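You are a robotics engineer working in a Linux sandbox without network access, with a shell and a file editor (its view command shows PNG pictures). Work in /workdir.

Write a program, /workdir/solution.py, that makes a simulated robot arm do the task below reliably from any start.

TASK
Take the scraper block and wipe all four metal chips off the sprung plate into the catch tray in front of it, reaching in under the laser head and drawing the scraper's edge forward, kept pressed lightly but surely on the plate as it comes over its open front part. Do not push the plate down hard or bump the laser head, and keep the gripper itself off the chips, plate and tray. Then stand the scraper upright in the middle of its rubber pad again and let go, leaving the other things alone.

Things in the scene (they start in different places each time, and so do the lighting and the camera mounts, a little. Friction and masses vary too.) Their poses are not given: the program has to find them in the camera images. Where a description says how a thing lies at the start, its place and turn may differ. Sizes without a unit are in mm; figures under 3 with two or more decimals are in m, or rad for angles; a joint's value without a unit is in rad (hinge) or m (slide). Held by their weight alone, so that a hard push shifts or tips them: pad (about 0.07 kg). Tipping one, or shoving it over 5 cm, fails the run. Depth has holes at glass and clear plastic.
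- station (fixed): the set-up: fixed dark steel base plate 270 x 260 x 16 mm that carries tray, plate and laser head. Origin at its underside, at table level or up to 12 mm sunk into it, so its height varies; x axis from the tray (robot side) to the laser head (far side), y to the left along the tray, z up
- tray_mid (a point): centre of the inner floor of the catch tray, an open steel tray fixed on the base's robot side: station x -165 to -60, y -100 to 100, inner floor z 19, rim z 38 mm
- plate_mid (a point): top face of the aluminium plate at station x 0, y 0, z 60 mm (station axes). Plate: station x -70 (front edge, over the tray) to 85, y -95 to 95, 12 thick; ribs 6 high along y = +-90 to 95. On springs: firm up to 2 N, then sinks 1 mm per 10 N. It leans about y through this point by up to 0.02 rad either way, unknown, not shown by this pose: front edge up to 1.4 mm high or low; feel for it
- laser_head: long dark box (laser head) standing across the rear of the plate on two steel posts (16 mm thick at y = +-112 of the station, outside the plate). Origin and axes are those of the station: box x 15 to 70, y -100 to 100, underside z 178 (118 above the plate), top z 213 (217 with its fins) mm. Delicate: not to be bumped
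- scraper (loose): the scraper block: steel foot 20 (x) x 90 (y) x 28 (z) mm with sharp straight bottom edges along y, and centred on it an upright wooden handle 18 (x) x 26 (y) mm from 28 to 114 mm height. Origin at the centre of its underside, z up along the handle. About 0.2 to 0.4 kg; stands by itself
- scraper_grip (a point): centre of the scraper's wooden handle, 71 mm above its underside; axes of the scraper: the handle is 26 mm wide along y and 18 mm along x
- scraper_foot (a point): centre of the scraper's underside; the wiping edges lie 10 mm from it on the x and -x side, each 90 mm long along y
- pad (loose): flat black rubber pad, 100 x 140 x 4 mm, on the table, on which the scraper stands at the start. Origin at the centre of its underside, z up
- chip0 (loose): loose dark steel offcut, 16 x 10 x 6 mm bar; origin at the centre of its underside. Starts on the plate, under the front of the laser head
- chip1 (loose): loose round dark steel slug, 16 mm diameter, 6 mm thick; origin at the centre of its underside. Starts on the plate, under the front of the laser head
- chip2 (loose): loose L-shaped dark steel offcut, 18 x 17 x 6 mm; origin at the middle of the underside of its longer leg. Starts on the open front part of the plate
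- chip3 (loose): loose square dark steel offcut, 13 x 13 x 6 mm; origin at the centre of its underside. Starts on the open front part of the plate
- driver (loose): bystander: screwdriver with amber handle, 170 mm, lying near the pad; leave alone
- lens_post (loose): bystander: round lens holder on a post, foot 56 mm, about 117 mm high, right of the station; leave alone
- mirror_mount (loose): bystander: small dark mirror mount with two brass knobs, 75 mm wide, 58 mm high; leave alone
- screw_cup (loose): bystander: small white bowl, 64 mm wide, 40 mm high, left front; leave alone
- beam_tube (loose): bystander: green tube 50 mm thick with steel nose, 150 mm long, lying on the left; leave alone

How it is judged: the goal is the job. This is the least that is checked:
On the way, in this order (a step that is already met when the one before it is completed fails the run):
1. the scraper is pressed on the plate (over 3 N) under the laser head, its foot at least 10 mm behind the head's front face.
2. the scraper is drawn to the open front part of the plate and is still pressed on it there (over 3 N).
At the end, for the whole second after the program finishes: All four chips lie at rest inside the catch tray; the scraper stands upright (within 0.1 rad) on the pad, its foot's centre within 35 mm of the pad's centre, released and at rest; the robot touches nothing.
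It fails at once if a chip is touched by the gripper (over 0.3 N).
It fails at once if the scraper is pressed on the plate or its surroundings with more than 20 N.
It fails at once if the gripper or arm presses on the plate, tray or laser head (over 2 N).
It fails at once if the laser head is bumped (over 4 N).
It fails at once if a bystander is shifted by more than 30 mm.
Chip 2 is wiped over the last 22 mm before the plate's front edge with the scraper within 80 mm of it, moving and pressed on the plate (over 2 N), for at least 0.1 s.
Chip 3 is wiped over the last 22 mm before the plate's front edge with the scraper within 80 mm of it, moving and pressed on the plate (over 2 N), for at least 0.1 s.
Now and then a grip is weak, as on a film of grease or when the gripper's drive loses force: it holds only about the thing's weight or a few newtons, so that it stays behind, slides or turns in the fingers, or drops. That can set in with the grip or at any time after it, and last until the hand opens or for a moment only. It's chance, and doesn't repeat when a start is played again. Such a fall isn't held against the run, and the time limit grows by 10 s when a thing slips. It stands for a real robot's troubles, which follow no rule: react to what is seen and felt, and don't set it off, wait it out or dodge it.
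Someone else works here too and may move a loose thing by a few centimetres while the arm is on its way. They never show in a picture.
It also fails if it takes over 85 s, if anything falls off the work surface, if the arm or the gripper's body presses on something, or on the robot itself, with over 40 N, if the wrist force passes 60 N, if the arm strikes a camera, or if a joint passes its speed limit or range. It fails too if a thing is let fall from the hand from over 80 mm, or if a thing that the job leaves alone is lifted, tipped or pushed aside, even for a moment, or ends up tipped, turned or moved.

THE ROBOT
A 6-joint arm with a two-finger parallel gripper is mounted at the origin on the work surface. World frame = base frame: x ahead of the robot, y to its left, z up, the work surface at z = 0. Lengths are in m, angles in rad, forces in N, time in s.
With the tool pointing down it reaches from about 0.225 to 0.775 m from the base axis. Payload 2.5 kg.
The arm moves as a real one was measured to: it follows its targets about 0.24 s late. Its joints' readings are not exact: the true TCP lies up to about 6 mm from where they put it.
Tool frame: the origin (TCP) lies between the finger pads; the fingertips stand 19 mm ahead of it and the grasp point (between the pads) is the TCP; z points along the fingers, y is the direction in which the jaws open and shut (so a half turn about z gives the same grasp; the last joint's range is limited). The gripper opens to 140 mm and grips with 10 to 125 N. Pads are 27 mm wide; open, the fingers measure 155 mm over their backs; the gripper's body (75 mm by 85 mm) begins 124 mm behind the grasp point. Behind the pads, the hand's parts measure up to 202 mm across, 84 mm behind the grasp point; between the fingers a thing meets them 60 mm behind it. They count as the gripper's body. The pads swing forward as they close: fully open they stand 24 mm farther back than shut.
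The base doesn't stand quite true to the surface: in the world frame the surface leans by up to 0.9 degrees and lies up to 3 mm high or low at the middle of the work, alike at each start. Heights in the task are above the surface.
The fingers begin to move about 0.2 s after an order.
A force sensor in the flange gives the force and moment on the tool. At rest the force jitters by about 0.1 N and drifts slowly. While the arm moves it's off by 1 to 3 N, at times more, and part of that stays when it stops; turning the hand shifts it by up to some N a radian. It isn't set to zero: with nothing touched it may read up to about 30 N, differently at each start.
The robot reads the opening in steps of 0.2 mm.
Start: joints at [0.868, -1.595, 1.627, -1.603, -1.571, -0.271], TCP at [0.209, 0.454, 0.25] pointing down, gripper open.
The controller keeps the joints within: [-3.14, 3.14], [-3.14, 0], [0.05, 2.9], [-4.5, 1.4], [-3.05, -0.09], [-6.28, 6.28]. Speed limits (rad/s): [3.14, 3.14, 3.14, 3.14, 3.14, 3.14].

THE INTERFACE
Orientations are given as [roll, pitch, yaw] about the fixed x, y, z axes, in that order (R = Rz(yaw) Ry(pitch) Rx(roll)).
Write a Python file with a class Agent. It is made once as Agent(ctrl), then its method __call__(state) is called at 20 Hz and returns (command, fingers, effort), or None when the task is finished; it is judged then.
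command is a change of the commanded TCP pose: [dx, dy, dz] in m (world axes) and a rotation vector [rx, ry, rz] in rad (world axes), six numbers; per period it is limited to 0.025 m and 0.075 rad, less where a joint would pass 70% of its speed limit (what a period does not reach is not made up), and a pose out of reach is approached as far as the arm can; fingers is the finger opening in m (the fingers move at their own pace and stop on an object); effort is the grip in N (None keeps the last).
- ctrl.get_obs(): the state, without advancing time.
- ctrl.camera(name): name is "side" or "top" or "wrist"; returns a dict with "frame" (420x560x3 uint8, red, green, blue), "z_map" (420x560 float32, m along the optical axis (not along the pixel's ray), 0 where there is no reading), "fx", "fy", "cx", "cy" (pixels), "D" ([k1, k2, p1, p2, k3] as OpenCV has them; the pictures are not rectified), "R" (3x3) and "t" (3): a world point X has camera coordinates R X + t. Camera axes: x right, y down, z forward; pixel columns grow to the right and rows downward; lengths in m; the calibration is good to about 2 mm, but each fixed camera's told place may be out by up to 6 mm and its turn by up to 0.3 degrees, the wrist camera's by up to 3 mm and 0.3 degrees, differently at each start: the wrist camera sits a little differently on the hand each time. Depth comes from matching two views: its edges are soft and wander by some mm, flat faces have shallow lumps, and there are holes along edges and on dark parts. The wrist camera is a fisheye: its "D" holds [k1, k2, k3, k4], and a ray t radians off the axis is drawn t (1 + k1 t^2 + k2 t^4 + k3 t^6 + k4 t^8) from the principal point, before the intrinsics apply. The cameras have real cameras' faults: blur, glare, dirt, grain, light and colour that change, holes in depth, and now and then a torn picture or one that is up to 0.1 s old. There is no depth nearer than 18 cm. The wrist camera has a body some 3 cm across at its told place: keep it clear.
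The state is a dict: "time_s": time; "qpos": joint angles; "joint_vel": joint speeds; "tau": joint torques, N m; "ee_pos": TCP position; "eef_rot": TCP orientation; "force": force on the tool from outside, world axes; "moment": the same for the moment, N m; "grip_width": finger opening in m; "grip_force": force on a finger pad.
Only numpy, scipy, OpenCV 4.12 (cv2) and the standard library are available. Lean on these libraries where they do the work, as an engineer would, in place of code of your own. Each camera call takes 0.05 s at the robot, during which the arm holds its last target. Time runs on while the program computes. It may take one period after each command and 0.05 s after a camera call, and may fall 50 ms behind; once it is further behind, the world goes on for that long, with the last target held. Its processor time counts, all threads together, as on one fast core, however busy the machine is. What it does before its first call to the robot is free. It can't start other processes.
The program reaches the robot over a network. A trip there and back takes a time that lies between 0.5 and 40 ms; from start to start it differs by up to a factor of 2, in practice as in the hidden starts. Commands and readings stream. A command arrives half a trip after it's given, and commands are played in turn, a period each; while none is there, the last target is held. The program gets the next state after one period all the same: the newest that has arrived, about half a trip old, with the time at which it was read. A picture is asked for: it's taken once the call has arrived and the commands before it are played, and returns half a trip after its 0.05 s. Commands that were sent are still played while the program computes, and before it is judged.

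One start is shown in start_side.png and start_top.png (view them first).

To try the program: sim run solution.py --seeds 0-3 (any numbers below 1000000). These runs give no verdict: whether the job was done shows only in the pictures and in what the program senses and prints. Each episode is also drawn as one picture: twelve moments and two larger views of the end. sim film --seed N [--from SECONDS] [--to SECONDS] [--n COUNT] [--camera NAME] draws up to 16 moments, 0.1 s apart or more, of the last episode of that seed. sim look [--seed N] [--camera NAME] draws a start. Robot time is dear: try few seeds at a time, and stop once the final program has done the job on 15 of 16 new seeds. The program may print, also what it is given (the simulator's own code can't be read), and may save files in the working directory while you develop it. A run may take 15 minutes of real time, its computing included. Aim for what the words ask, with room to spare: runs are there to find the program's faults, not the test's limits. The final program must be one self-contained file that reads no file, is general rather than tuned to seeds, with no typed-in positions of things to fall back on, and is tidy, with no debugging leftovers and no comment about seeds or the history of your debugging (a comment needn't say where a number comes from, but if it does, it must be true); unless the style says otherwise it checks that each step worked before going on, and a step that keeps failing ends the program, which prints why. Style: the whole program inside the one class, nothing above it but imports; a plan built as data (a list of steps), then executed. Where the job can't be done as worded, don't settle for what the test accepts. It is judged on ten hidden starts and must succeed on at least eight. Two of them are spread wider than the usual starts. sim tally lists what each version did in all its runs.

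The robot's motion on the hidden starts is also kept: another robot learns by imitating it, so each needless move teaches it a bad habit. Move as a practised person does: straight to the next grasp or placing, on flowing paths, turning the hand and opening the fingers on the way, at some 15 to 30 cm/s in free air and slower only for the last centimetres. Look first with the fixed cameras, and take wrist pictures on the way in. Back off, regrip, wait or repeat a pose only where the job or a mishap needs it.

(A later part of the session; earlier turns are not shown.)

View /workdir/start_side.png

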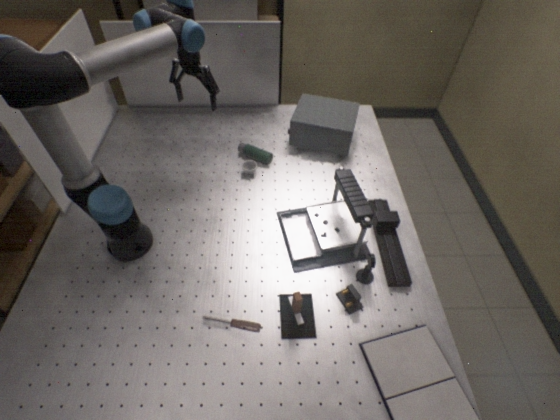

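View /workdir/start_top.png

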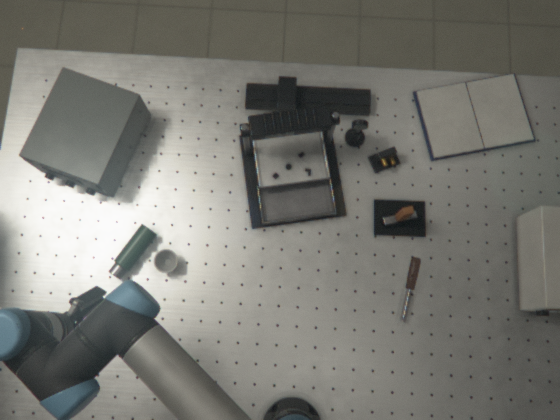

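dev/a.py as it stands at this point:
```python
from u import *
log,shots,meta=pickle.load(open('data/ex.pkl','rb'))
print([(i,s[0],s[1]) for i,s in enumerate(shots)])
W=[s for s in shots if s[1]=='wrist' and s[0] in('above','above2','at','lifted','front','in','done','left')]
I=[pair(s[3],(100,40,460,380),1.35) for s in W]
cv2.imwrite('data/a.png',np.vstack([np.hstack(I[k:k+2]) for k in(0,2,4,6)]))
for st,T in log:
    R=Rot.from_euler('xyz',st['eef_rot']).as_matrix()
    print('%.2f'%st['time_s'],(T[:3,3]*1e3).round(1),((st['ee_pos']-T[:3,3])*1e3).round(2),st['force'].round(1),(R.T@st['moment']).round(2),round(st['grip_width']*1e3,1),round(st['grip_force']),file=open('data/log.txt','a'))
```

```bash
cd /workdir; ls -la data/ex.pkl; cat > dev/salv.py <<'E'
import pickle
u=pickle._Unpickler(open('data/ex.pkl','rb'))
try:u.load()
except Exception as e:print(type(e),e)
L=u.metastack+[u.stack]
log=[x for l in L for x in l if isinstance(x,list) and len(x)>100][0]
shots=[x for l in L for x in l if isinstance(x,tuple) and len(x)==4 and isinstance(x[0],str)]
pickle.dump((log,shots,None),open('data/ex2.pkl','wb'));print(len(log),len(shots))
E
python dev/salv.py; sed -i 's/ex.pkl/ex2.pkl/; s/^cv2.imwrite/I+=[I[0]*0]*(8-len(I))\ncv2.imwrite/' dev/a.py; python dev/a.py; awk 'NR%3==0' data/log.txt
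```

View /workdir/data/a.png

View /workdir/pics/film_9_5.png

```text
-rw-r--r-- 1 agent agent 67108864 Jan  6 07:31 data/ex.pkl
<class 'EOFError'> 
684 40
[(0, 'start', 'top'), (1, 'start', 'side'), (2, 'transit', 'wrist'), (3, 'transit', 'wrist'), (4, 'transit', 'wrist'), (5, 'transit', 'wrist'), (6, 'transit', 'wrist'), (7, 'transit', 'wrist'), (8, 'transit', 'wrist'), (9, 'transit', 'wrist'), (10, 'above', 'wrist'), (11, 'above2', 'wrist'), (12, 'at', 'wrist'), (13, 'closed', 'wrist'), (14, 'lifted', 'wrist'), (15, 'lifted', 'side'), (16, 'lifted', 'top'), (17, 'carry', 'wrist'), (18, 'carry', 'wrist'), (19, 'carry', 'wrist'), (20, 'carry', 'wrist'), (21, 'carry', 'wrist'), (22, 'carry', 'wrist'), (23, 'front', 'wrist'), (24, 'front', 'side'), (25, 'front', 'top'), (26, 'in', 'wrist'), (27, 'in', 'side'), (28, 'in', 'top'), (29, 'done', 'wrist'), (30, 'done', 'side'), (31, 'done', 'top'), (32, 'left', 'wrist'), (33, 'left', 'side'), (34, 'left', 'top'), (35, 'back', 'wrist'), (36, 'back', 'wrist'), (37, 'back', 'wrist'), (38, 'back', 'wrist'), (39, 'back', 'wrist')]
0.22 [211.  450.8 250. ] [-1.71  3.26  0.22] [ 0.7 -6.  -1.4] [-0.22 -0.25 -0.23] 140.0 0
0.37 [216.  441.4 249.3] [-6.19 11.72  0.82] [ 0.9 -5.3 -1.2] [-0.24 -0.22 -0.24] 132.1 0
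0.57 [223.9 426.4 248.3] [-10.04  19.07   1.3 ] [ 0.6 -5.8 -1.3] [-0.22 -0.29 -0.23] 80.2 0
0.72 [234.5 406.4 246.9] [-16.09  30.65   2.15] [ 0.8 -5.3 -1.5] [-0.2  -0.19 -0.23] 70.0 0
0.88 [247.4 381.9 245.2] [-21.44  41.1    2.92] [ 1.8 -4.5 -1.9] [-0.23 -0.18 -0.22] 70.0 0
1.08 [262.3 353.6 243.2] [-22.18  42.98   3.13] [ 0.7 -5.  -0.9] [-0.29 -0.21 -0.23] 70.0 0
1.23 [279. 322. 241.] [-28.12  54.45   3.94] [-0.8 -4.5 -0.6] [-0.18 -0.18 -0.22] 70.0 0
1.38 [297.1 287.8 238.6] [-32.02  62.49   4.53] [ 1.4 -5.7 -1.3] [-0.24 -0.18 -0.22] 70.0 0
1.59 [316.3 251.4 236.1] [-30.88  60.58   4.39] [ 2.1 -4.1 -0.6] [-0.26 -0.14 -0.2 ] 70.0 0
1.74 [336.4 213.4 233.5] [-35.38  69.58   4.98] [ 1.5 -5.   0.2] [-0.26 -0.15 -0.2 ] 70.0 0
1.96 [356.9 174.5 230.8] [-29.35  59.04   4.15] [ 2.7 -7.1 -0.7] [-0.6  -0.16 -0.21] 70.0 0
2.11 [377.7 135.3 228. ] [-35.14  69.44   4.9 ] [ 3.1 -4.6 -1.4] [-0.31 -0.05 -0.18] 70.0 0
2.26 [398.3  96.2 225.3] [-37.82  75.1    5.22] [ 2.7 -5.  -1.5] [-0.38  0.   -0.15] 70.0 0
2.47 [418.5  57.8 222.7] [-32.04  64.28   4.42] [ 2.3 -5.7 -0.8] [-0.42 -0.02 -0.16] 70.0 0
2.62 [438.1  20.9 220.1] [-35.4   70.24   4.94] [ 3.4 -5.2 -1.2] [-0.45  0.   -0.18] 70.0 0
2.77 [456.6 -14.2 217.6] [-35.52  70.78   5.06] [ 4.6 -6.5 -1.7] [-0.5   0.07 -0.15] 70.0 0
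2.98 [473.8 -46.7 215.4] [-29.75  59.     4.23] [ 5.  -6.5 -0.9] [-0.47  0.07 -0.13] 70.0 0
3.12 [489.3 -76.2 213.3] [-30.16  59.53   4.4 ] [ 4.3 -6.7 -0.2] [-0.44  0.09 -0.11] 70.0 0
3.33 [ 502.9 -102.   211.5] [-22.24  44.25   3.38] [ 4.1 -7.1 -0.1] [-0.62  0.15 -0.09] 70.0 0
3.48 [ 514.3 -123.5  210. ] [-22.04  43.14   3.22] [ 3.  -6.1 -0.7] [-0.48  0.17 -0.08] 70.0 0
3.63 [ 523.2 -140.3  208.9] [-19.42  37.94   2.88] [ 3.4 -5.5 -2.1] [-0.49  0.16 -0.08] 70.0 0
3.85 [ 529.2 -151.7  208.1] [-11.65  22.68   1.67] [ 4.  -7.3 -1.4] [-0.5   0.16 -0.09] 70.0 0
4.00 [ 532.  -157.   207.7] [-8.3  16.08  1.19] [ 5.7 -6.5 -1.6] [-0.56  0.23 -0.07] 70.0 0
4.15 [ 532.2 -157.4  207.7] [-3.74  7.25  0.52] [ 4.9 -6.8 -1.8] [-0.55  0.27 -0.03] 70.0 0
4.30 [ 532.2 -157.4  207.7] [-1.28  2.45  0.15] [ 3.9 -6.5 -0.7] [-0.5   0.21 -0.07] 70.0 0
4.45 [ 532.2 -157.4  207.7] [-0.4   0.75  0.03] [ 5.3 -5.5 -0. ] [-0.44  0.25 -0.02] 70.0 0
4.60 [ 532.2 -157.4  206.6] [-0.11  0.24  1.09] [ 5.  -6.4 -0.2] [-0.48  0.24 -0.04] 70.0 0
4.82 [ 532.1 -157.5  193.4] [ 0.1   0.11 14.01] [ 5.3 -6.1 -0.7] [-0.48  0.26 -0.04] 70.0 0
4.97 [ 532.  -157.6  173.4] [ 0.33  0.12 29.21] [ 4.7 -5.2 -0. ] [-0.42  0.25 -0.02] 70.0 0
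5.12 [ 531.9 -157.7  156.8] [ 0.46  0.08 32.78] [ 5.1 -5.8 -0.1] [-0.46  0.23 -0.05] 70.0 0
5.27 [ 531.8 -157.8  152.7] [ 0.36 -0.   19.98] [ 5.2 -6.2 -1.1] [-0.49  0.27 -0.03] 70.0 0
5.42 [ 531.8 -157.8  152.7] [0.09 0.02 7.45] [ 5.9 -6.2 -1.7] [-0.5   0.28 -0.04] 70.0 0
5.57 [ 531.8 -157.8  152.7] [0.02 0.01 2.36] [ 5.5 -7.4 -1.2] [-0.53  0.27 -0.05] 70.0 0
5.72 [ 531.8 -157.8  152.7] [-0.    0.01  0.7 ] [ 5.3 -7.  -0.7] [-0.55  0.27 -0.06] 70.0 0
5.92 [ 531.8 -157.8  148.1] [0.03 0.03 4.67] [ 5.3 -7.  -0.7] [-0.53  0.24 -0.06] 70.0 0
6.08 [ 531.7 -157.9  136.5] [ 0.16  0.06 14.9 ] [ 5.8 -7.2 -0.3] [-0.54  0.27 -0.04] 70.0 0
6.22 [ 531.6 -158.   120.8] [ 0.28  0.1  24.51] [ 4.7 -6.6 -0.3] [-0.48  0.22 -0.06] 70.0 0
6.38 [ 531.5 -158.1  104.1] [ 0.38  0.09 29.93] [ 4.9 -6.5 -0.3] [-0.5   0.21 -0.07] 70.0 0
6.53 [ 531.4 -158.2   89.4] [ 0.42  0.07 29.89] [ 5.3 -6.7 -1.4] [-0.5   0.26 -0.04] 70.0 0
6.67 [ 531.3 -158.2   79.8] [ 0.36  0.04 24.04] [ 5.9 -6.7 -0. ] [-0.49  0.26 -0.04] 70.0 0
6.83 [ 531.3 -158.3   77.7] [ 0.19  0.02 12.86] [ 4.6 -6.6 -1.8] [-0.48  0.23 -0.06] 70.0 0
6.97 [ 531.3 -158.3   77.7] [0.06 0.01 4.67] [ 4.8 -5.9 -1.5] [-0.47  0.24 -0.04] 70.0 0
7.12 [ 531.3 -158.3   77.7] [-0.01  0.02  1.44] [ 4.9 -7.1 -0.7] [-0.52  0.25 -0.06] 70.0 0
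7.28 [ 531.3 -158.3   77.7] [-0.    0.01  0.43] [ 4.6 -7.6 -0.6] [-0.54  0.21 -0.09] 70.0 0
7.48 [ 531.3 -158.3   77.7] [-0.    0.    0.08] [ 4.6 -6.9 -0.9] [-0.53  0.22 -0.08] 70.0 0
7.63 [ 531.3 -158.3   77.7] [0.   0.   0.03] [ 4.6 -6.9 -1.2] [-0.52  0.23 -0.08] 62.1 0
7.78 [ 531.3 -158.3   77.7] [ 0.29 -0.82  0.44] [ 0.3 -7.8  7.7] [ 0.59 -0.51 -0.11] 25.5 42
7.93 [ 531.3 -158.3   77.7] [ 0.25 -0.45  0.52] [ 3.6 -7.1  3.2] [-1.12 -0.18 -0.02] 24.6 97
8.08 [ 531.3 -158.3   77.7] [ 0.25 -0.45  0.51] [ 3.5 -7.5  3.4] [-1.13 -0.18 -0.01] 24.6 97
8.23 [ 531.3 -158.3   77.7] [ 0.25 -0.45  0.51] [ 3.5 -7.3  3.3] [-1.12 -0.18 -0.02] 24.6 97
8.38 [ 531.3 -158.3   77.7] [ 0.25 -0.45  0.51] [ 3.6 -6.7  3.5] [-1.11 -0.18 -0.02] 24.6 97
8.53 [ 531.3 -158.3   77.7] [ 0.25 -0.45  0.51] [ 3.4 -7.1  3.5] [-1.11 -0.18 -0.01] 24.6 97
8.68 [ 531.3 -158.3   77.7] [ 0.25 -0.45  0.51] [ 3.8 -7.1  3.3] [-1.11 -0.18 -0.01] 24.6 97
8.83 [ 531.3 -158.3   77.7] [ 0.25 -0.45  0.51] [ 3.7 -7.2  3.7] [-1.12 -0.18 -0.01] 24.6 97
9.04 [ 531.4 -158.2   83.2] [ 0.2  -0.48 -4.94] [ 3.7 -7.3  2.6] [-1.17 -0.12 -0.01] 24.6 97
9.19 [ 531.5 -158.1   97.1] [ -0.38  -0.   -18.03] [ 5.6 -6.3 -4.9] [-0.47  0.24 -0.02] 24.6 97
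9.34 [ 531.6 -158.   116. ] [-4.800e-01 -1.000e-02 -2.977e+01] [ 5.4 -6.1 -5.1] [-0.52  0.22 -0.05] 24.6 97
9.49 [ 531.7 -157.9  136. ] [ -0.39  -0.16 -36.32] [ 4.9 -7.2 -4.8] [-0.55  0.22 -0.07] 24.6 97
9.64 [ 531.9 -157.8  153.6] [ -0.22  -0.26 -36.32] [ 4.8 -7.  -5.2] [-0.54  0.23 -0.05] 24.6 97
9.79 [ 531.9 -157.7  165.2] [ -0.07  -0.27 -29.32] [ 6.  -6.6 -5. ] [-0.5   0.29 -0.01] 24.6 97
9.94 [ 531.9 -157.7  167.7] [  0.03  -0.18 -15.88] [ 4.8 -6.5 -5.1] [-0.54  0.25 -0.04] 24.6 97
10.09 [ 531.9 -157.7  167.7] [ 0.   -0.07 -5.95] [ 5.2 -6.2 -4.6] [-0.54  0.27 -0.03] 24.6 97
10.24 [ 531.9 -157.7  167.7] [-0.1   0.04 -2.09] [ 4.8 -6.4 -5.2] [-0.53  0.25 -0.04] 24.6 97
10.39 [ 531.9 -157.7  167.7] [-0.13  0.06 -0.83] [ 5.5 -6.7 -3.7] [-0.55  0.3  -0.04] 25.5 30
10.72 [ 531.8 -154.6  167.6] [ 0.02 -2.94 -0.27] [ 5.4 -6.4 -5.1] [-0.53  0.26 -0.03] 24.4 97
10.87 [ 531.2 -146.   167.3] [  0.53 -10.7    0.  ] [ 5.2 -6.8 -4.7] [-0.57  0.23 -0.05] 24.4 97
11.07 [ 530.3 -132.5  166.8] [  0.96 -17.13   0.21] [ 5.6 -6.1 -4.6] [-0.51  0.21 -0.04] 24.4 97
11.22 [ 529.2 -115.   166.3] [  1.64 -27.05   0.56] [ 5.7 -7.8 -5. ] [-0.61  0.14 -0.05] 24.4 97
11.38 [527.8 -94.1 165.6] [  2.27 -35.46   0.84] [ 4.  -6.6 -4.7] [-0.55 -0.03 -0.07] 24.4 97
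11.58 [526.3 -70.7 164.8] [  2.31 -35.87   0.88] [ 4.9 -6.3 -4.7] [-0.5  -0.17 -0.08] 24.4 97
11.73 [524.7 -45.5 163.9] [  2.97 -44.16   1.14] [ 3.6 -8.1 -4.3] [-0.6  -0.33 -0.13] 24.4 97
11.88 [523.  -19.3 163.1] [  3.43 -48.86   1.26] [ 3.9 -8.2 -4. ] [-0.56 -0.44 -0.11] 24.4 97
12.10 [521.3   7.1 162.2] [  3.08 -44.31   1.08] [ 3.6 -6.9 -3.8] [-0.53 -0.67 -0.11] 24.4 97
12.25 [519.6  33.  161.3] [  3.53 -48.87   1.15] [ 3.  -7.8 -3.4] [-0.53 -0.89 -0.16] 24.4 97
12.46 [518.   57.7 160.5] [  3.04 -39.67   0.63] [ 1.9 -6.1 -4.4] [-0.27 -1.11 -0.15] 24.4 97
12.61 [516.5  80.3 159.7] [  3.1  -42.31   0.75] [ 1.2 -7.  -4.3] [-0.49 -1.28 -0.16] 24.4 97
12.76 [515.3 100.2 159. ] [  3.07 -40.99   0.58] [ 1.5 -7.1 -3.9] [-0.44 -1.46 -0.18] 24.4 97
12.97 [514.2 116.4 158.5] [  2.14 -29.6    0.05] [ 0.4 -7.4 -4.8] [-0.39 -1.61 -0.17] 24.4 97
13.12 [513.4 128.4 158.1] [  1.85 -26.5    0.07] [ 0.5 -7.5 -5.5] [-0.51 -1.72 -0.21] 24.4 97
13.27 [513.  135.3 157.9] [  1.27 -19.34  -0.2 ] [-0.3 -7.3 -5.5] [-0.48 -1.81 -0.22] 24.4 97
13.47 [512.9 136.6 157.8] [ 0.28 -7.32 -0.48] [ 0.4 -7.  -3.8] [-0.43 -1.88 -0.18] 24.4 98
13.62 [512.9 136.6 157.8] [-0.13 -2.65 -0.62] [ 0.3 -7.9 -4.2] [-0.46 -1.91 -0.19] 24.4 98
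13.78 [512.9 136.6 157.8] [-0.29 -0.83 -0.63] [ 0.6 -7.4 -4.6] [-0.49 -1.9  -0.19] 24.4 98
13.93 [512.9 136.6 157.8] [-0.32 -0.25 -0.63] [ 0.4 -7.2 -4.4] [-0.49 -1.91 -0.19] 24.4 98
14.25 [516.  136.7 157.3] [-3.4  -0.12 -0.12] [ 0.5 -7.9 -4.1] [-0.48 -1.92 -0.18] 24.4 98
14.40 [524.3 137.  156. ] [-10.82  -0.33   1.03] [-0.  -7.5 -4. ] [-0.47 -1.99 -0.2 ] 24.4 98
14.55 [536.6 137.4 154. ] [-18.86  -0.57   2.45] [-1.2 -7.4 -4. ] [-0.45 -2.05 -0.22] 24.4 98
14.70 [551.5 137.9 151.6] [-25.42  -0.79   3.59] [-0.7 -7.8 -4.4] [-0.5  -2.   -0.22] 24.4 98
14.85 [567.8 138.4 148.9] [-29.73  -0.93   4.36] [-0.8 -6.9 -3.5] [-0.38 -1.99 -0.18] 24.4 98
15.00 [584.1 138.9 146.3] [-31.53  -1.     4.72] [ 0.1 -7.  -4.4] [-0.46 -1.97 -0.2 ] 24.4 98
15.15 [599.  139.4 143.9] [-30.76  -0.98   4.62] [ 0.3 -6.3 -4.3] [-0.43 -1.93 -0.18] 24.4 98
15.30 [611.3 139.7 141.9] [-27.41  -0.89   4.05] [-0.6 -7.7 -5.3] [-0.47 -1.94 -0.2 ] 24.4 98
15.45 [619.6 140.  140.5] [-21.47  -0.7    3.  ] [-0.4 -7.5 -4.5] [-0.45 -1.96 -0.21] 24.4 98
15.60 [622.7 140.1 140. ] [-12.94  -0.43   1.51] [-0.2 -6.2 -5.3] [-0.43 -1.93 -0.2 ] 24.4 98
15.75 [622.7 140.1 140. ] [-5.32 -0.19  0.15] [-0.7 -7.  -4.4] [-0.42 -1.93 -0.2 ] 24.4 98
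15.90 [622.7 140.1 140. ] [-1.97 -0.07 -0.42] [-1.2 -7.1 -4.7] [-0.41 -1.99 -0.22] 24.4 98
16.05 [622.7 140.1 140. ] [-0.85 -0.03 -0.62] [-0.8 -7.1 -4.7] [-0.44 -1.99 -0.21] 24.4 98
16.38 [622.7 140.1 139.6] [-0.39 -0.01 -0.28] [-0.8 -7.3 -4.8] [-0.47 -1.97 -0.22] 24.4 98
16.52 [622.7 140.1 139. ] [-0.35 -0.    0.2 ] [-0.2 -7.5 -4.3] [-0.48 -1.95 -0.21] 24.4 98
16.68 [622.7 140.1 138.4] [-0.34 -0.01  0.41] [-0.5 -6.7 -4.5] [-0.42 -1.95 -0.18] 24.4 98
16.82 [622.7 140.1 137.8] [-0.35  0.    0.47] [-1.1 -7.5 -3.5] [-0.43 -1.99 -0.21] 24.4 98
16.98 [622.7 140.1 137.2] [-0.34  0.    0.49] [-0.7 -7.3 -3.5] [-0.42 -1.97 -0.19] 24.4 98
17.12 [622.7 140.1 136.6] [-0.34 -0.    0.49] [-0.6 -7.8 -3.2] [-0.44 -1.99 -0.21] 24.4 98
17.27 [622.7 140.1 136. ] [-0.35 -0.01  0.5 ] [-0.3 -6.7 -3.9] [-0.42 -1.95 -0.18] 24.4 98
17.43 [622.7 140.1 135.4] [-0.35  0.    0.5 ] [-0.6 -6.9 -4.1] [-0.41 -1.96 -0.18] 24.4 98
17.57 [622.7 140.1 134.8] [-0.35 -0.    0.5 ] [-0.4 -7.3 -4.5] [-0.45 -1.95 -0.2 ] 24.4 98
17.73 [622.7 140.1 134.2] [-0.35 -0.    0.5 ] [-0.3 -7.1 -4.5] [-0.44 -1.95 -0.2 ] 24.4 98
17.88 [622.7 140.1 133.6] [-0.35 -0.    0.5 ] [-0.2 -7.3 -5.1] [-0.47 -1.96 -0.21] 24.4 98
18.02 [622.7 140.1 133. ] [-0.35 -0.    0.5 ] [ 0.5 -6.8 -4.7] [-0.47 -1.93 -0.19] 24.4 98
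18.18 [622.7 140.1 132.4] [-0.35 -0.    0.5 ] [-0.5 -7.1 -4.4] [-0.47 -1.96 -0.21] 24.4 98
18.32 [622.7 140.1 131.8] [-0.35 -0.    0.49] [-0.4 -7.1 -4.4] [-0.44 -1.95 -0.19] 24.4 98
18.48 [622.6 140.  131.2] [-0.35 -0.    0.49] [ 0.1 -7.2 -4.3] [-0.44 -1.95 -0.18] 24.4 98
18.62 [622.6 140.  130.6] [-0.35 -0.    0.5 ] [-0.5 -6.8 -4.1] [-0.42 -1.95 -0.18] 24.4 98
18.77 [622.6 140.  130. ] [-0.35 -0.    0.5 ] [-0.1 -7.2 -3.6] [-0.45 -1.93 -0.19] 24.4 98
18.93 [622.6 140.  129.4] [-0.35 -0.    0.5 ] [ 0.1 -7.  -3.7] [-0.44 -1.92 -0.17] 24.4 98
19.07 [622.6 140.  128.8] [-0.35 -0.01  0.5 ] [-0.5 -7.2 -3.8] [-0.43 -1.95 -0.19] 24.4 98
19.23 [622.6 140.  128.2] [-0.35  0.    0.5 ] [-0.9 -6.6 -3.8] [-0.38 -1.97 -0.18] 24.4 98
19.38 [622.6 140.  127.6] [-0.35 -0.    0.49] [ 0.3 -6.4 -4. ] [-0.4  -1.91 -0.16] 24.4 98
19.52 [622.6 140.  127. ] [-0.35 -0.01  0.5 ] [ 0.6 -7.8 -3.9] [-0.47 -1.9  -0.17] 24.4 98
19.68 [622.6 140.  126.4] [-0.35  0.    0.5 ] [ 0.8 -7.  -3.3] [-0.47 -1.87 -0.16] 24.4 98
19.82 [622.6 140.  125.8] [-0.35  0.    0.5 ] [ 0.9 -7.3 -3.5] [-0.45 -1.87 -0.15] 24.4 98
19.98 [622.6 140.  125.2] [-0.36 -0.    0.5 ] [ 0.2 -7.4 -3.7] [-0.45 -1.91 -0.17] 24.4 98
20.12 [622.6 140.  124.6] [-0.35 -0.01  0.5 ] [-0.2 -7.  -3.9] [-0.42 -1.92 -0.17] 24.4 98
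20.27 [622.6 140.  124. ] [-0.36  0.    0.5 ] [ 0.2 -6.9 -3.8] [-0.44 -1.93 -0.18] 24.4 98
20.43 [622.6 140.  123.4] [-0.36 -0.    0.5 ] [-0.4 -7.4 -3.8] [-0.45 -1.95 -0.19] 24.4 98
20.57 [622.6 140.  122.8] [-0.36  0.01  0.5 ] [ 0.8 -7.1 -4.1] [-0.46 -1.88 -0.16] 24.4 98
20.73 [622.6 140.  122.2] [-0.36  0.    0.5 ] [-0.2 -8.1 -3.5] [-0.48 -1.91 -0.18] 24.4 98
20.88 [622.6 140.  121.6] [-0.36  0.    0.5 ] [-0.1 -7.9 -3.5] [-0.46 -1.91 -0.2 ] 24.4 98
21.02 [622.6 140.  121.7] [-0.22 -0.01  0.08] [-0.8 -7.7 -1. ] [-0.5  -1.59 -0.21] 24.4 98
21.18 [622.6 140.  121.7] [-0.13 -0.01 -0.11] [-0.2 -7.8 -0.2] [-0.55 -1.43 -0.23] 24.4 98
21.32 [622.6 140.  121.7] [-0.11 -0.01 -0.14] [ 0.1 -7.8 -0.4] [-0.55 -1.41 -0.22] 24.4 98
21.48 [622.6 140.  121.7] [-0.1  -0.01 -0.14] [-0.  -7.9 -0.3] [-0.55 -1.4  -0.22] 24.4 98
21.62 [622.6 140.  121.7] [-0.1  -0.01 -0.15] [ 0.1 -7.6 -0.4] [-0.54 -1.39 -0.22] 24.4 98
21.77 [622.6 140.  121.7] [-0.11 -0.01 -0.15] [-0.5 -7.9 -0.2] [-0.55 -1.39 -0.22] 24.4 98
21.93 [622.6 140.  121.7] [-0.11 -0.01 -0.15] [-0.2 -7.5 -0.1] [-0.55 -1.39 -0.22] 24.4 98
22.07 [620.2 139.9 121.6] [ 2.29  0.07 -0.05] [ 0.1 -7.6 -0.2] [-0.55 -1.39 -0.21] 24.4 98
22.23 [616.6 139.8 121.5] [5.25 0.15 0.07] [ 1.3 -6.9 -1.7] [-0.51 -1.14 -0.24] 24.4 98
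22.38 [613.  139.7 121.4] [6.47 0.19 0.13] [ 1.1 -6.8 -0.6] [-0.54 -1.09 -0.23] 24.4 98
22.52 [609.4 139.6 121.3] [6.88 0.2  0.18] [ 0.2 -7.3 -1.7] [-0.52 -1.13 -0.27] 24.4 98
22.68 [605.8 139.4 121.1] [7.01 0.2  0.19] [ 1.1 -6.3 -1.3] [-0.51 -1.09 -0.24] 24.4 98
22.82 [602.2 139.3 121. ] [7.06 0.21 0.23] [ 1.  -6.9 -1.8] [-0.53 -1.05 -0.25] 24.4 98
22.98 [598.6 139.2 120.9] [7.1  0.21 0.28] [ 1.  -7.  -1.8] [-0.54 -0.99 -0.26] 24.4 98
23.12 [595.  139.1 120.7] [7.13 0.21 0.33] [ 0.4 -7.1 -1.5] [-0.56 -0.98 -0.29] 24.4 98
23.27 [591.4 139.  120.6] [7.15 0.21 0.34] [ 0.4 -6.6 -1.1] [-0.5  -0.9  -0.26] 24.4 98
23.43 [587.8 138.8 120.5] [7.17 0.21 0.37] [ 1.2 -7.1 -1. ] [-0.55 -0.84 -0.28] 24.4 98
23.57 [584.2 138.7 120.4] [7.19 0.2  0.39] [ 0.9 -7.3 -0.6] [-0.56 -0.79 -0.28] 24.4 98
23.73 [580.6 138.6 120.3] [7.21 0.2  0.42] [ 0.3 -7.7 -0.5] [-0.58 -0.76 -0.3 ] 24.4 98
23.88 [577.  138.5 120.2] [7.23 0.2  0.45] [ 1.  -7.2 -0.5] [-0.6  -0.71 -0.3 ] 24.4 98
24.02 [573.4 138.4 120.1] [7.24 0.2  0.47] [ 0.7 -7.7  0. ] [-0.57 -0.67 -0.29] 24.4 98
24.18 [569.8 138.3 120. ] [7.26 0.2  0.48] [ 0.6 -7.3  1.3] [-0.56 -0.61 -0.28] 24.4 98
24.32 [566.2 138.1 119.9] [7.28 0.2  0.5 ] [ 0.9 -6.5 -0.2] [-0.56 -0.61 -0.3 ] 24.4 98
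24.48 [562.6 138.  119.8] [7.29 0.2  0.53] [ 1.2 -7.  -0.6] [-0.57 -0.57 -0.3 ] 24.4 98
24.62 [559.  137.9 119.7] [7.3  0.2  0.56] [ 1.1 -7.3 -0.3] [-0.59 -0.54 -0.32] 24.4 98
24.77 [555.4 137.8 119.7] [7.32 0.2  0.57] [ 2.  -6.6 -0. ] [-0.57 -0.47 -0.28] 24.4 98
24.93 [551.8 137.7 119.6] [7.33 0.2  0.59] [ 1.2 -6.7 -0.4] [-0.59 -0.48 -0.32] 24.4 98
25.07 [548.2 137.5 119.5] [7.35 0.2  0.6 ] [ 2.6 -7.1  0.1] [-0.64 -0.37 -0.3 ] 24.4 98
25.23 [544.6 137.4 119.4] [7.36 0.2  0.6 ] [ 1.7 -7.5  0.3] [-0.62 -0.39 -0.32] 24.4 98
25.38 [541.  137.3 119.4] [7.36 0.2  0.61] [ 1.7 -6.3  0.4] [-0.56 -0.36 -0.3 ] 24.4 98
25.52 [537.4 137.2 119.3] [7.37 0.2  0.62] [ 1.2 -6.9  0.7] [-0.57 -0.37 -0.31] 24.4 98
25.68 [533.8 137.1 119.3] [7.38 0.2  0.61] [ 2.6 -6.5  1.3] [-0.57 -0.29 -0.29] 24.4 98
25.82 [530.2 137.  119.2] [7.41 0.2  0.64] [ 1.4 -7.4  1.6] [-0.59 -0.28 -0.31] 24.4 98
25.98 [526.6 136.8 119.2] [7.41 0.19 0.63] [ 1.8 -7.3  1.1] [-0.61 -0.23 -0.3 ] 24.4 98
26.12 [523.  136.7 119.1] [7.41 0.2  0.64] [ 1.5 -7.3  1.1] [-0.65 -0.21 -0.31] 24.4 98
26.27 [519.4 136.6 119.1] [7.41 0.2  0.65] [ 1.2 -6.3  0.7] [-0.59 -0.28 -0.33] 24.4 98
26.43 [516.9 136.5 119.5] [6.34 0.16 0.16] [ 2.3 -6.9  0.9] [-0.6  -0.21 -0.3 ] 24.4 98
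26.57 [515.4 136.5 125.2] [ 4.4   0.07 -5.52] [ 1.7 -6.6  1.2] [-0.58 -0.37 -0.3 ] 24.4 98
26.73 [513.1 136.5 133.9] [  3.93   0.04 -12.87] [-0.5 -7.5 -4.7] [-0.43 -2.04 -0.17] 24.4 98
26.88 [511.2 136.5 141.1] [  3.61   0.03 -14.81] [ 0.  -6.4 -4.5] [-0.41 -1.97 -0.18] 24.4 98
27.02 [510.8 136.5 142.8] [ 2.09  0.02 -9.26] [ 0.8 -7.1 -5.1] [-0.48 -1.91 -0.19] 24.4 98
27.18 [510.8 136.5 142.8] [ 0.65  0.01 -3.8 ] [-0.2 -7.1 -4.8] [-0.47 -1.93 -0.2 ] 24.4 98
27.32 [510.8 136.5 142.8] [-0.01  0.   -1.59] [-0.5 -7.1 -4.8] [-0.46 -1.97 -0.21] 24.4 98
27.48 [510.8 136.5 142.8] [-0.25 -0.   -0.9 ] [-0.4 -7.2 -5. ] [-0.45 -1.96 -0.2 ] 24.4 98
27.80 [510.8 140.6 143.4] [-0.34 -4.11 -1.21] [-0.2 -7.  -4.6] [-0.47 -1.96 -0.2 ] 24.4 98
27.95 [510.8 151.2 144.9] [ -0.33 -13.47  -2.53] [ 0.2 -7.5 -4.6] [-0.52 -1.93 -0.18] 24.4 98
28.10 [510.7 165.4 146.9] [ -0.29 -22.27  -3.82] [ 0.6 -8.3 -4.6] [-0.58 -1.94 -0.2 ] 24.4 98
28.25 [510.7 180.6 149. ] [ -0.2  -27.25  -4.45] [ 0.9 -6.8 -4.8] [-0.52 -1.9  -0.17] 24.4 98
28.40 [510.7 193.9 150.9] [ -0.14 -27.3   -4.46] [ 0.9 -7.9 -4.4] [-0.48 -1.94 -0.2 ] 24.4 98
28.55 [510.6 202.7 152.1] [ -0.13 -22.05  -3.72] [-0.3 -6.9 -4.6] [-0.42 -1.92 -0.18] 24.4 98
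28.70 [510.6 204.6 152.4] [ -0.19 -11.88  -2.3 ] [-0.7 -7.2 -4.1] [-0.4  -1.92 -0.18] 24.4 98
28.85 [510.6 204.6 152.4] [-0.27 -4.35 -1.17] [ 0.6 -7.4 -4.6] [-0.46 -1.92 -0.22] 24.4 98
29.00 [510.6 204.6 152.4] [-0.31 -1.38 -0.8 ] [-0.7 -7.1 -5.2] [-0.44 -1.97 -0.21] 24.4 98
29.15 [510.6 204.6 152.4] [-0.34 -0.44 -0.69] [-0.3 -7.7 -4.6] [-0.47 -1.96 -0.2 ] 24.4 98
29.48 [510.9 200.8 152.6] [-0.56  3.67 -0.79] [-0.2 -7.9 -4.6] [-0.47 -1.94 -0.2 ] 24.4 98
29.62 [511.5 190.2 153. ] [-1.15 13.22 -1.24] [-0.9 -6.8 -4.6] [-0.39 -1.98 -0.21] 24.4 98
29.83 [512.5 173.6 153.7] [-1.56 21.16 -1.6 ] [-0.6 -7.7 -3.8] [-0.47 -1.88 -0.18] 24.4 97
29.98 [513.7 152.  154.6] [-2.23 33.32 -2.15] [ 0.8 -6.2 -4.1] [-0.32 -1.83 -0.16] 24.4 97
30.13 [515.2 126.3 155.7] [-2.65 43.63 -2.68] [ 0.4 -5.8 -4.4] [-0.32 -1.75 -0.16] 24.4 97
30.34 [516.9  97.5 156.9] [-2.33 44.07 -2.68] [ 0.5 -6.1 -3.8] [-0.39 -1.59 -0.15] 24.4 98
30.49 [518.8  66.5 158.2] [-2.94 54.26 -3.21] [ 1.  -6.6 -4.4] [-0.33 -1.47 -0.15] 24.4 98
30.64 [520.7  34.3 159.6] [-2.99 60.04 -3.51] [ 2.1 -5.7 -3.4] [-0.36 -1.3  -0.13] 24.4 98
30.86 [522.6   1.8 161. ] [-2.64 54.45 -3.12] [ 2.3 -6.2 -3.2] [-0.35 -1.08 -0.11] 24.4 98
31.01 [524.4 -30.2 162.3] [-2.97 60.12 -3.29] [ 2.4 -7.  -2.7] [-0.35 -0.92 -0.1 ] 24.4 98
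31.23 [526.2 -60.5 163.6] [-1.98 47.28 -2.56] [ 3.7 -9.4 -3.9] [-0.69 -0.63 -0.1 ] 24.4 98
31.38 [527.9 -88.4 164.8] [-2.57 51.48 -2.69] [ 4.6 -7.1 -4.3] [-0.39 -0.51 -0.08] 24.4 98
31.52 [ 529.3 -112.8  165.8] [-2.5  50.25 -2.51] [ 3.7 -7.6 -2.7] [-0.44 -0.4  -0.1 ] 24.4 98
31.73 [ 530.5 -132.8  166.6] [-1.74 36.39 -1.87] [ 4.9 -6.5 -3.8] [-0.54 -0.17 -0.07] 24.4 98
31.88 [ 531.4 -147.5  167.3] [-1.75 32.61 -1.7 ] [ 4.3 -6.3 -4.8] [-0.51 -0.01 -0.05] 24.4 98
32.03 [ 531.8 -156.   167.6] [-1.3 23.8 -1.3] [ 4.4 -7.4 -4. ] [-0.57  0.05 -0.07] 24.4 98
32.24 [ 531.9 -157.7  167.4] [-0.57  9.08 -0.45] [ 5.3 -6.  -5.1] [-0.57  0.19 -0.03] 24.4 98
32.39 [ 531.9 -157.7  163.4] [-0.28  3.37  3.73] [ 4.8 -6.4 -4.9] [-0.52  0.18 -0.04] 24.4 98
32.54 [ 531.9 -157.7  155.6] [-0.11  1.16 10.26] [ 5.2 -6.5 -3.7] [-0.51  0.21 -0.04] 24.4 98
32.69 [ 531.8 -157.8  144.9] [-0.03  0.48 16.47] [ 5.1 -6.3 -3.9] [-0.48  0.24 -0.03] 24.4 98
32.84 [ 531.7 -157.9  132.4] [ 0.05  0.28 21.16] [ 6.1 -6.1 -5.1] [-0.53  0.26 -0.03] 24.4 98
32.99 [ 531.6 -158.   119.3] [ 0.09  0.22 23.93] [ 4.6 -5.6 -3.9] [-0.44  0.18 -0.05] 24.4 98
33.14 [ 531.5 -158.1  106.5] [ 0.11  0.2  24.67] [ 5.  -7.5 -4.3] [-0.54  0.22 -0.06] 24.4 98
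33.29 [ 531.4 -158.1   95.1] [ 0.09  0.18 23.34] [ 5.3 -6.6 -3.6] [-0.49  0.23 -0.04] 24.4 98
33.44 [ 531.4 -158.2   86.2] [ 0.04  0.17 19.94] [ 5.  -7.4 -4.2] [-0.54  0.26 -0.04] 24.4 98
33.59 [ 531.3 -158.2   80.8] [-0.04  0.17 14.48] [ 5.1 -6.2 -4.1] [-0.49  0.18 -0.06] 24.4 98
33.74 [ 531.3 -158.2   79.7] [-0.16  0.16  7.24] [ 5.6 -6.4 -4.1] [-0.46  0.22 -0.03] 24.4 98
33.89 [ 531.3 -158.2   79.7] [-0.24  0.15  2.38] [ 4.8 -6.5 -4.5] [-0.48  0.21 -0.05] 24.4 98
34.04 [ 531.3 -158.2   79.7] [-0.    0.18  1.08] [ 0.8 -1.9 10.9] [ 1.04 -0.95  0.01] 24.4 99
34.19 [ 531.3 -158.2   79.7] [0.13 0.22 0.99] [-0.5 -0.1 16.1] [ 1.6  -1.44  0.04] 24.4 99
34.34 [ 531.3 -158.2   79.7] [0.17 0.23 0.96] [-1.1  0.4 17.2] [ 1.76 -1.59  0.05] 24.4 100
34.49 [ 531.3 -158.2   79.7] [0.08 0.08 0.53] [ 5.8 -6.2 -0.5] [-0.48  0.28 -0.01] 32.3 0
34.64 [ 531.3 -158.2   79.7] [-0.01  0.01  0.03] [ 5.1 -6.  -0.3] [-0.47  0.26 -0.04] 68.6 0
34.79 [ 531.3 -158.2   79.7] [-0.01  0.    0.  ] [ 4.9 -5.9 -0.8] [-0.46  0.24 -0.04] 70.0 0
34.94 [ 531.3 -158.2   79.7] [-0.01  0.   -0.  ] [ 5.2 -6.4 -0.6] [-0.45  0.25 -0.04] 70.0 0
35.09 [ 531.3 -158.2   79.7] [-0.01  0.   -0.  ] [ 5.1 -6.  -0.6] [-0.45  0.25 -0.04] 70.0 0
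35.24 [ 531.3 -158.2   80.3] [-0.01 -0.   -0.63] [ 5.2 -6.2 -0.3] [-0.46  0.25 -0.03] 70.0 0
35.39 [ 531.4 -158.2   88.8] [-0.11 -0.03 -9.02] [ 4.8 -6.  -0.8] [-0.46  0.24 -0.04] 70.0 0
35.54 [ 531.5 -158.1  104.5] [ -0.24  -0.08 -21.61] [ 5.2 -6.3 -1.8] [-0.49  0.25 -0.04] 70.0 0
35.69 [ 531.6 -158.   123.7] [ -0.24  -0.18 -31.58] [ 4.1 -5.6 -1.3] [-0.45  0.24 -0.03] 70.0 0
35.84 [ 531.8 -157.8  142.9] [ -0.13  -0.31 -35.94] [ 5.4 -7.  -1.5] [-0.52  0.26 -0.05] 70.0 0
35.99 [ 531.9 -157.7  158.5] [ 3.000e-02 -3.700e-01 -3.369e+01] [ 5.  -7.4 -2.3] [-0.58  0.27 -0.07] 70.0 0
36.14 [ 531.9 -157.7  167.1] [  0.15  -0.35 -24.52] [ 5.  -5.9 -2.2] [-0.53  0.27 -0.05] 70.0 0
36.29 [ 531.9 -157.7  167.7] [  0.21  -0.24 -11.17] [ 5.3 -6.  -1.1] [-0.48  0.28 -0.02] 70.0 0
36.44 [ 531.9 -157.7  167.7] [ 0.14 -0.12 -3.75] [ 5.2 -6.3 -1.1] [-0.52  0.27 -0.05] 70.0 0
36.59 [ 531.9 -157.7  167.7] [ 0.05 -0.04 -1.15] [ 5.2 -7.1 -1.7] [-0.58  0.28 -0.07] 70.0 0
```

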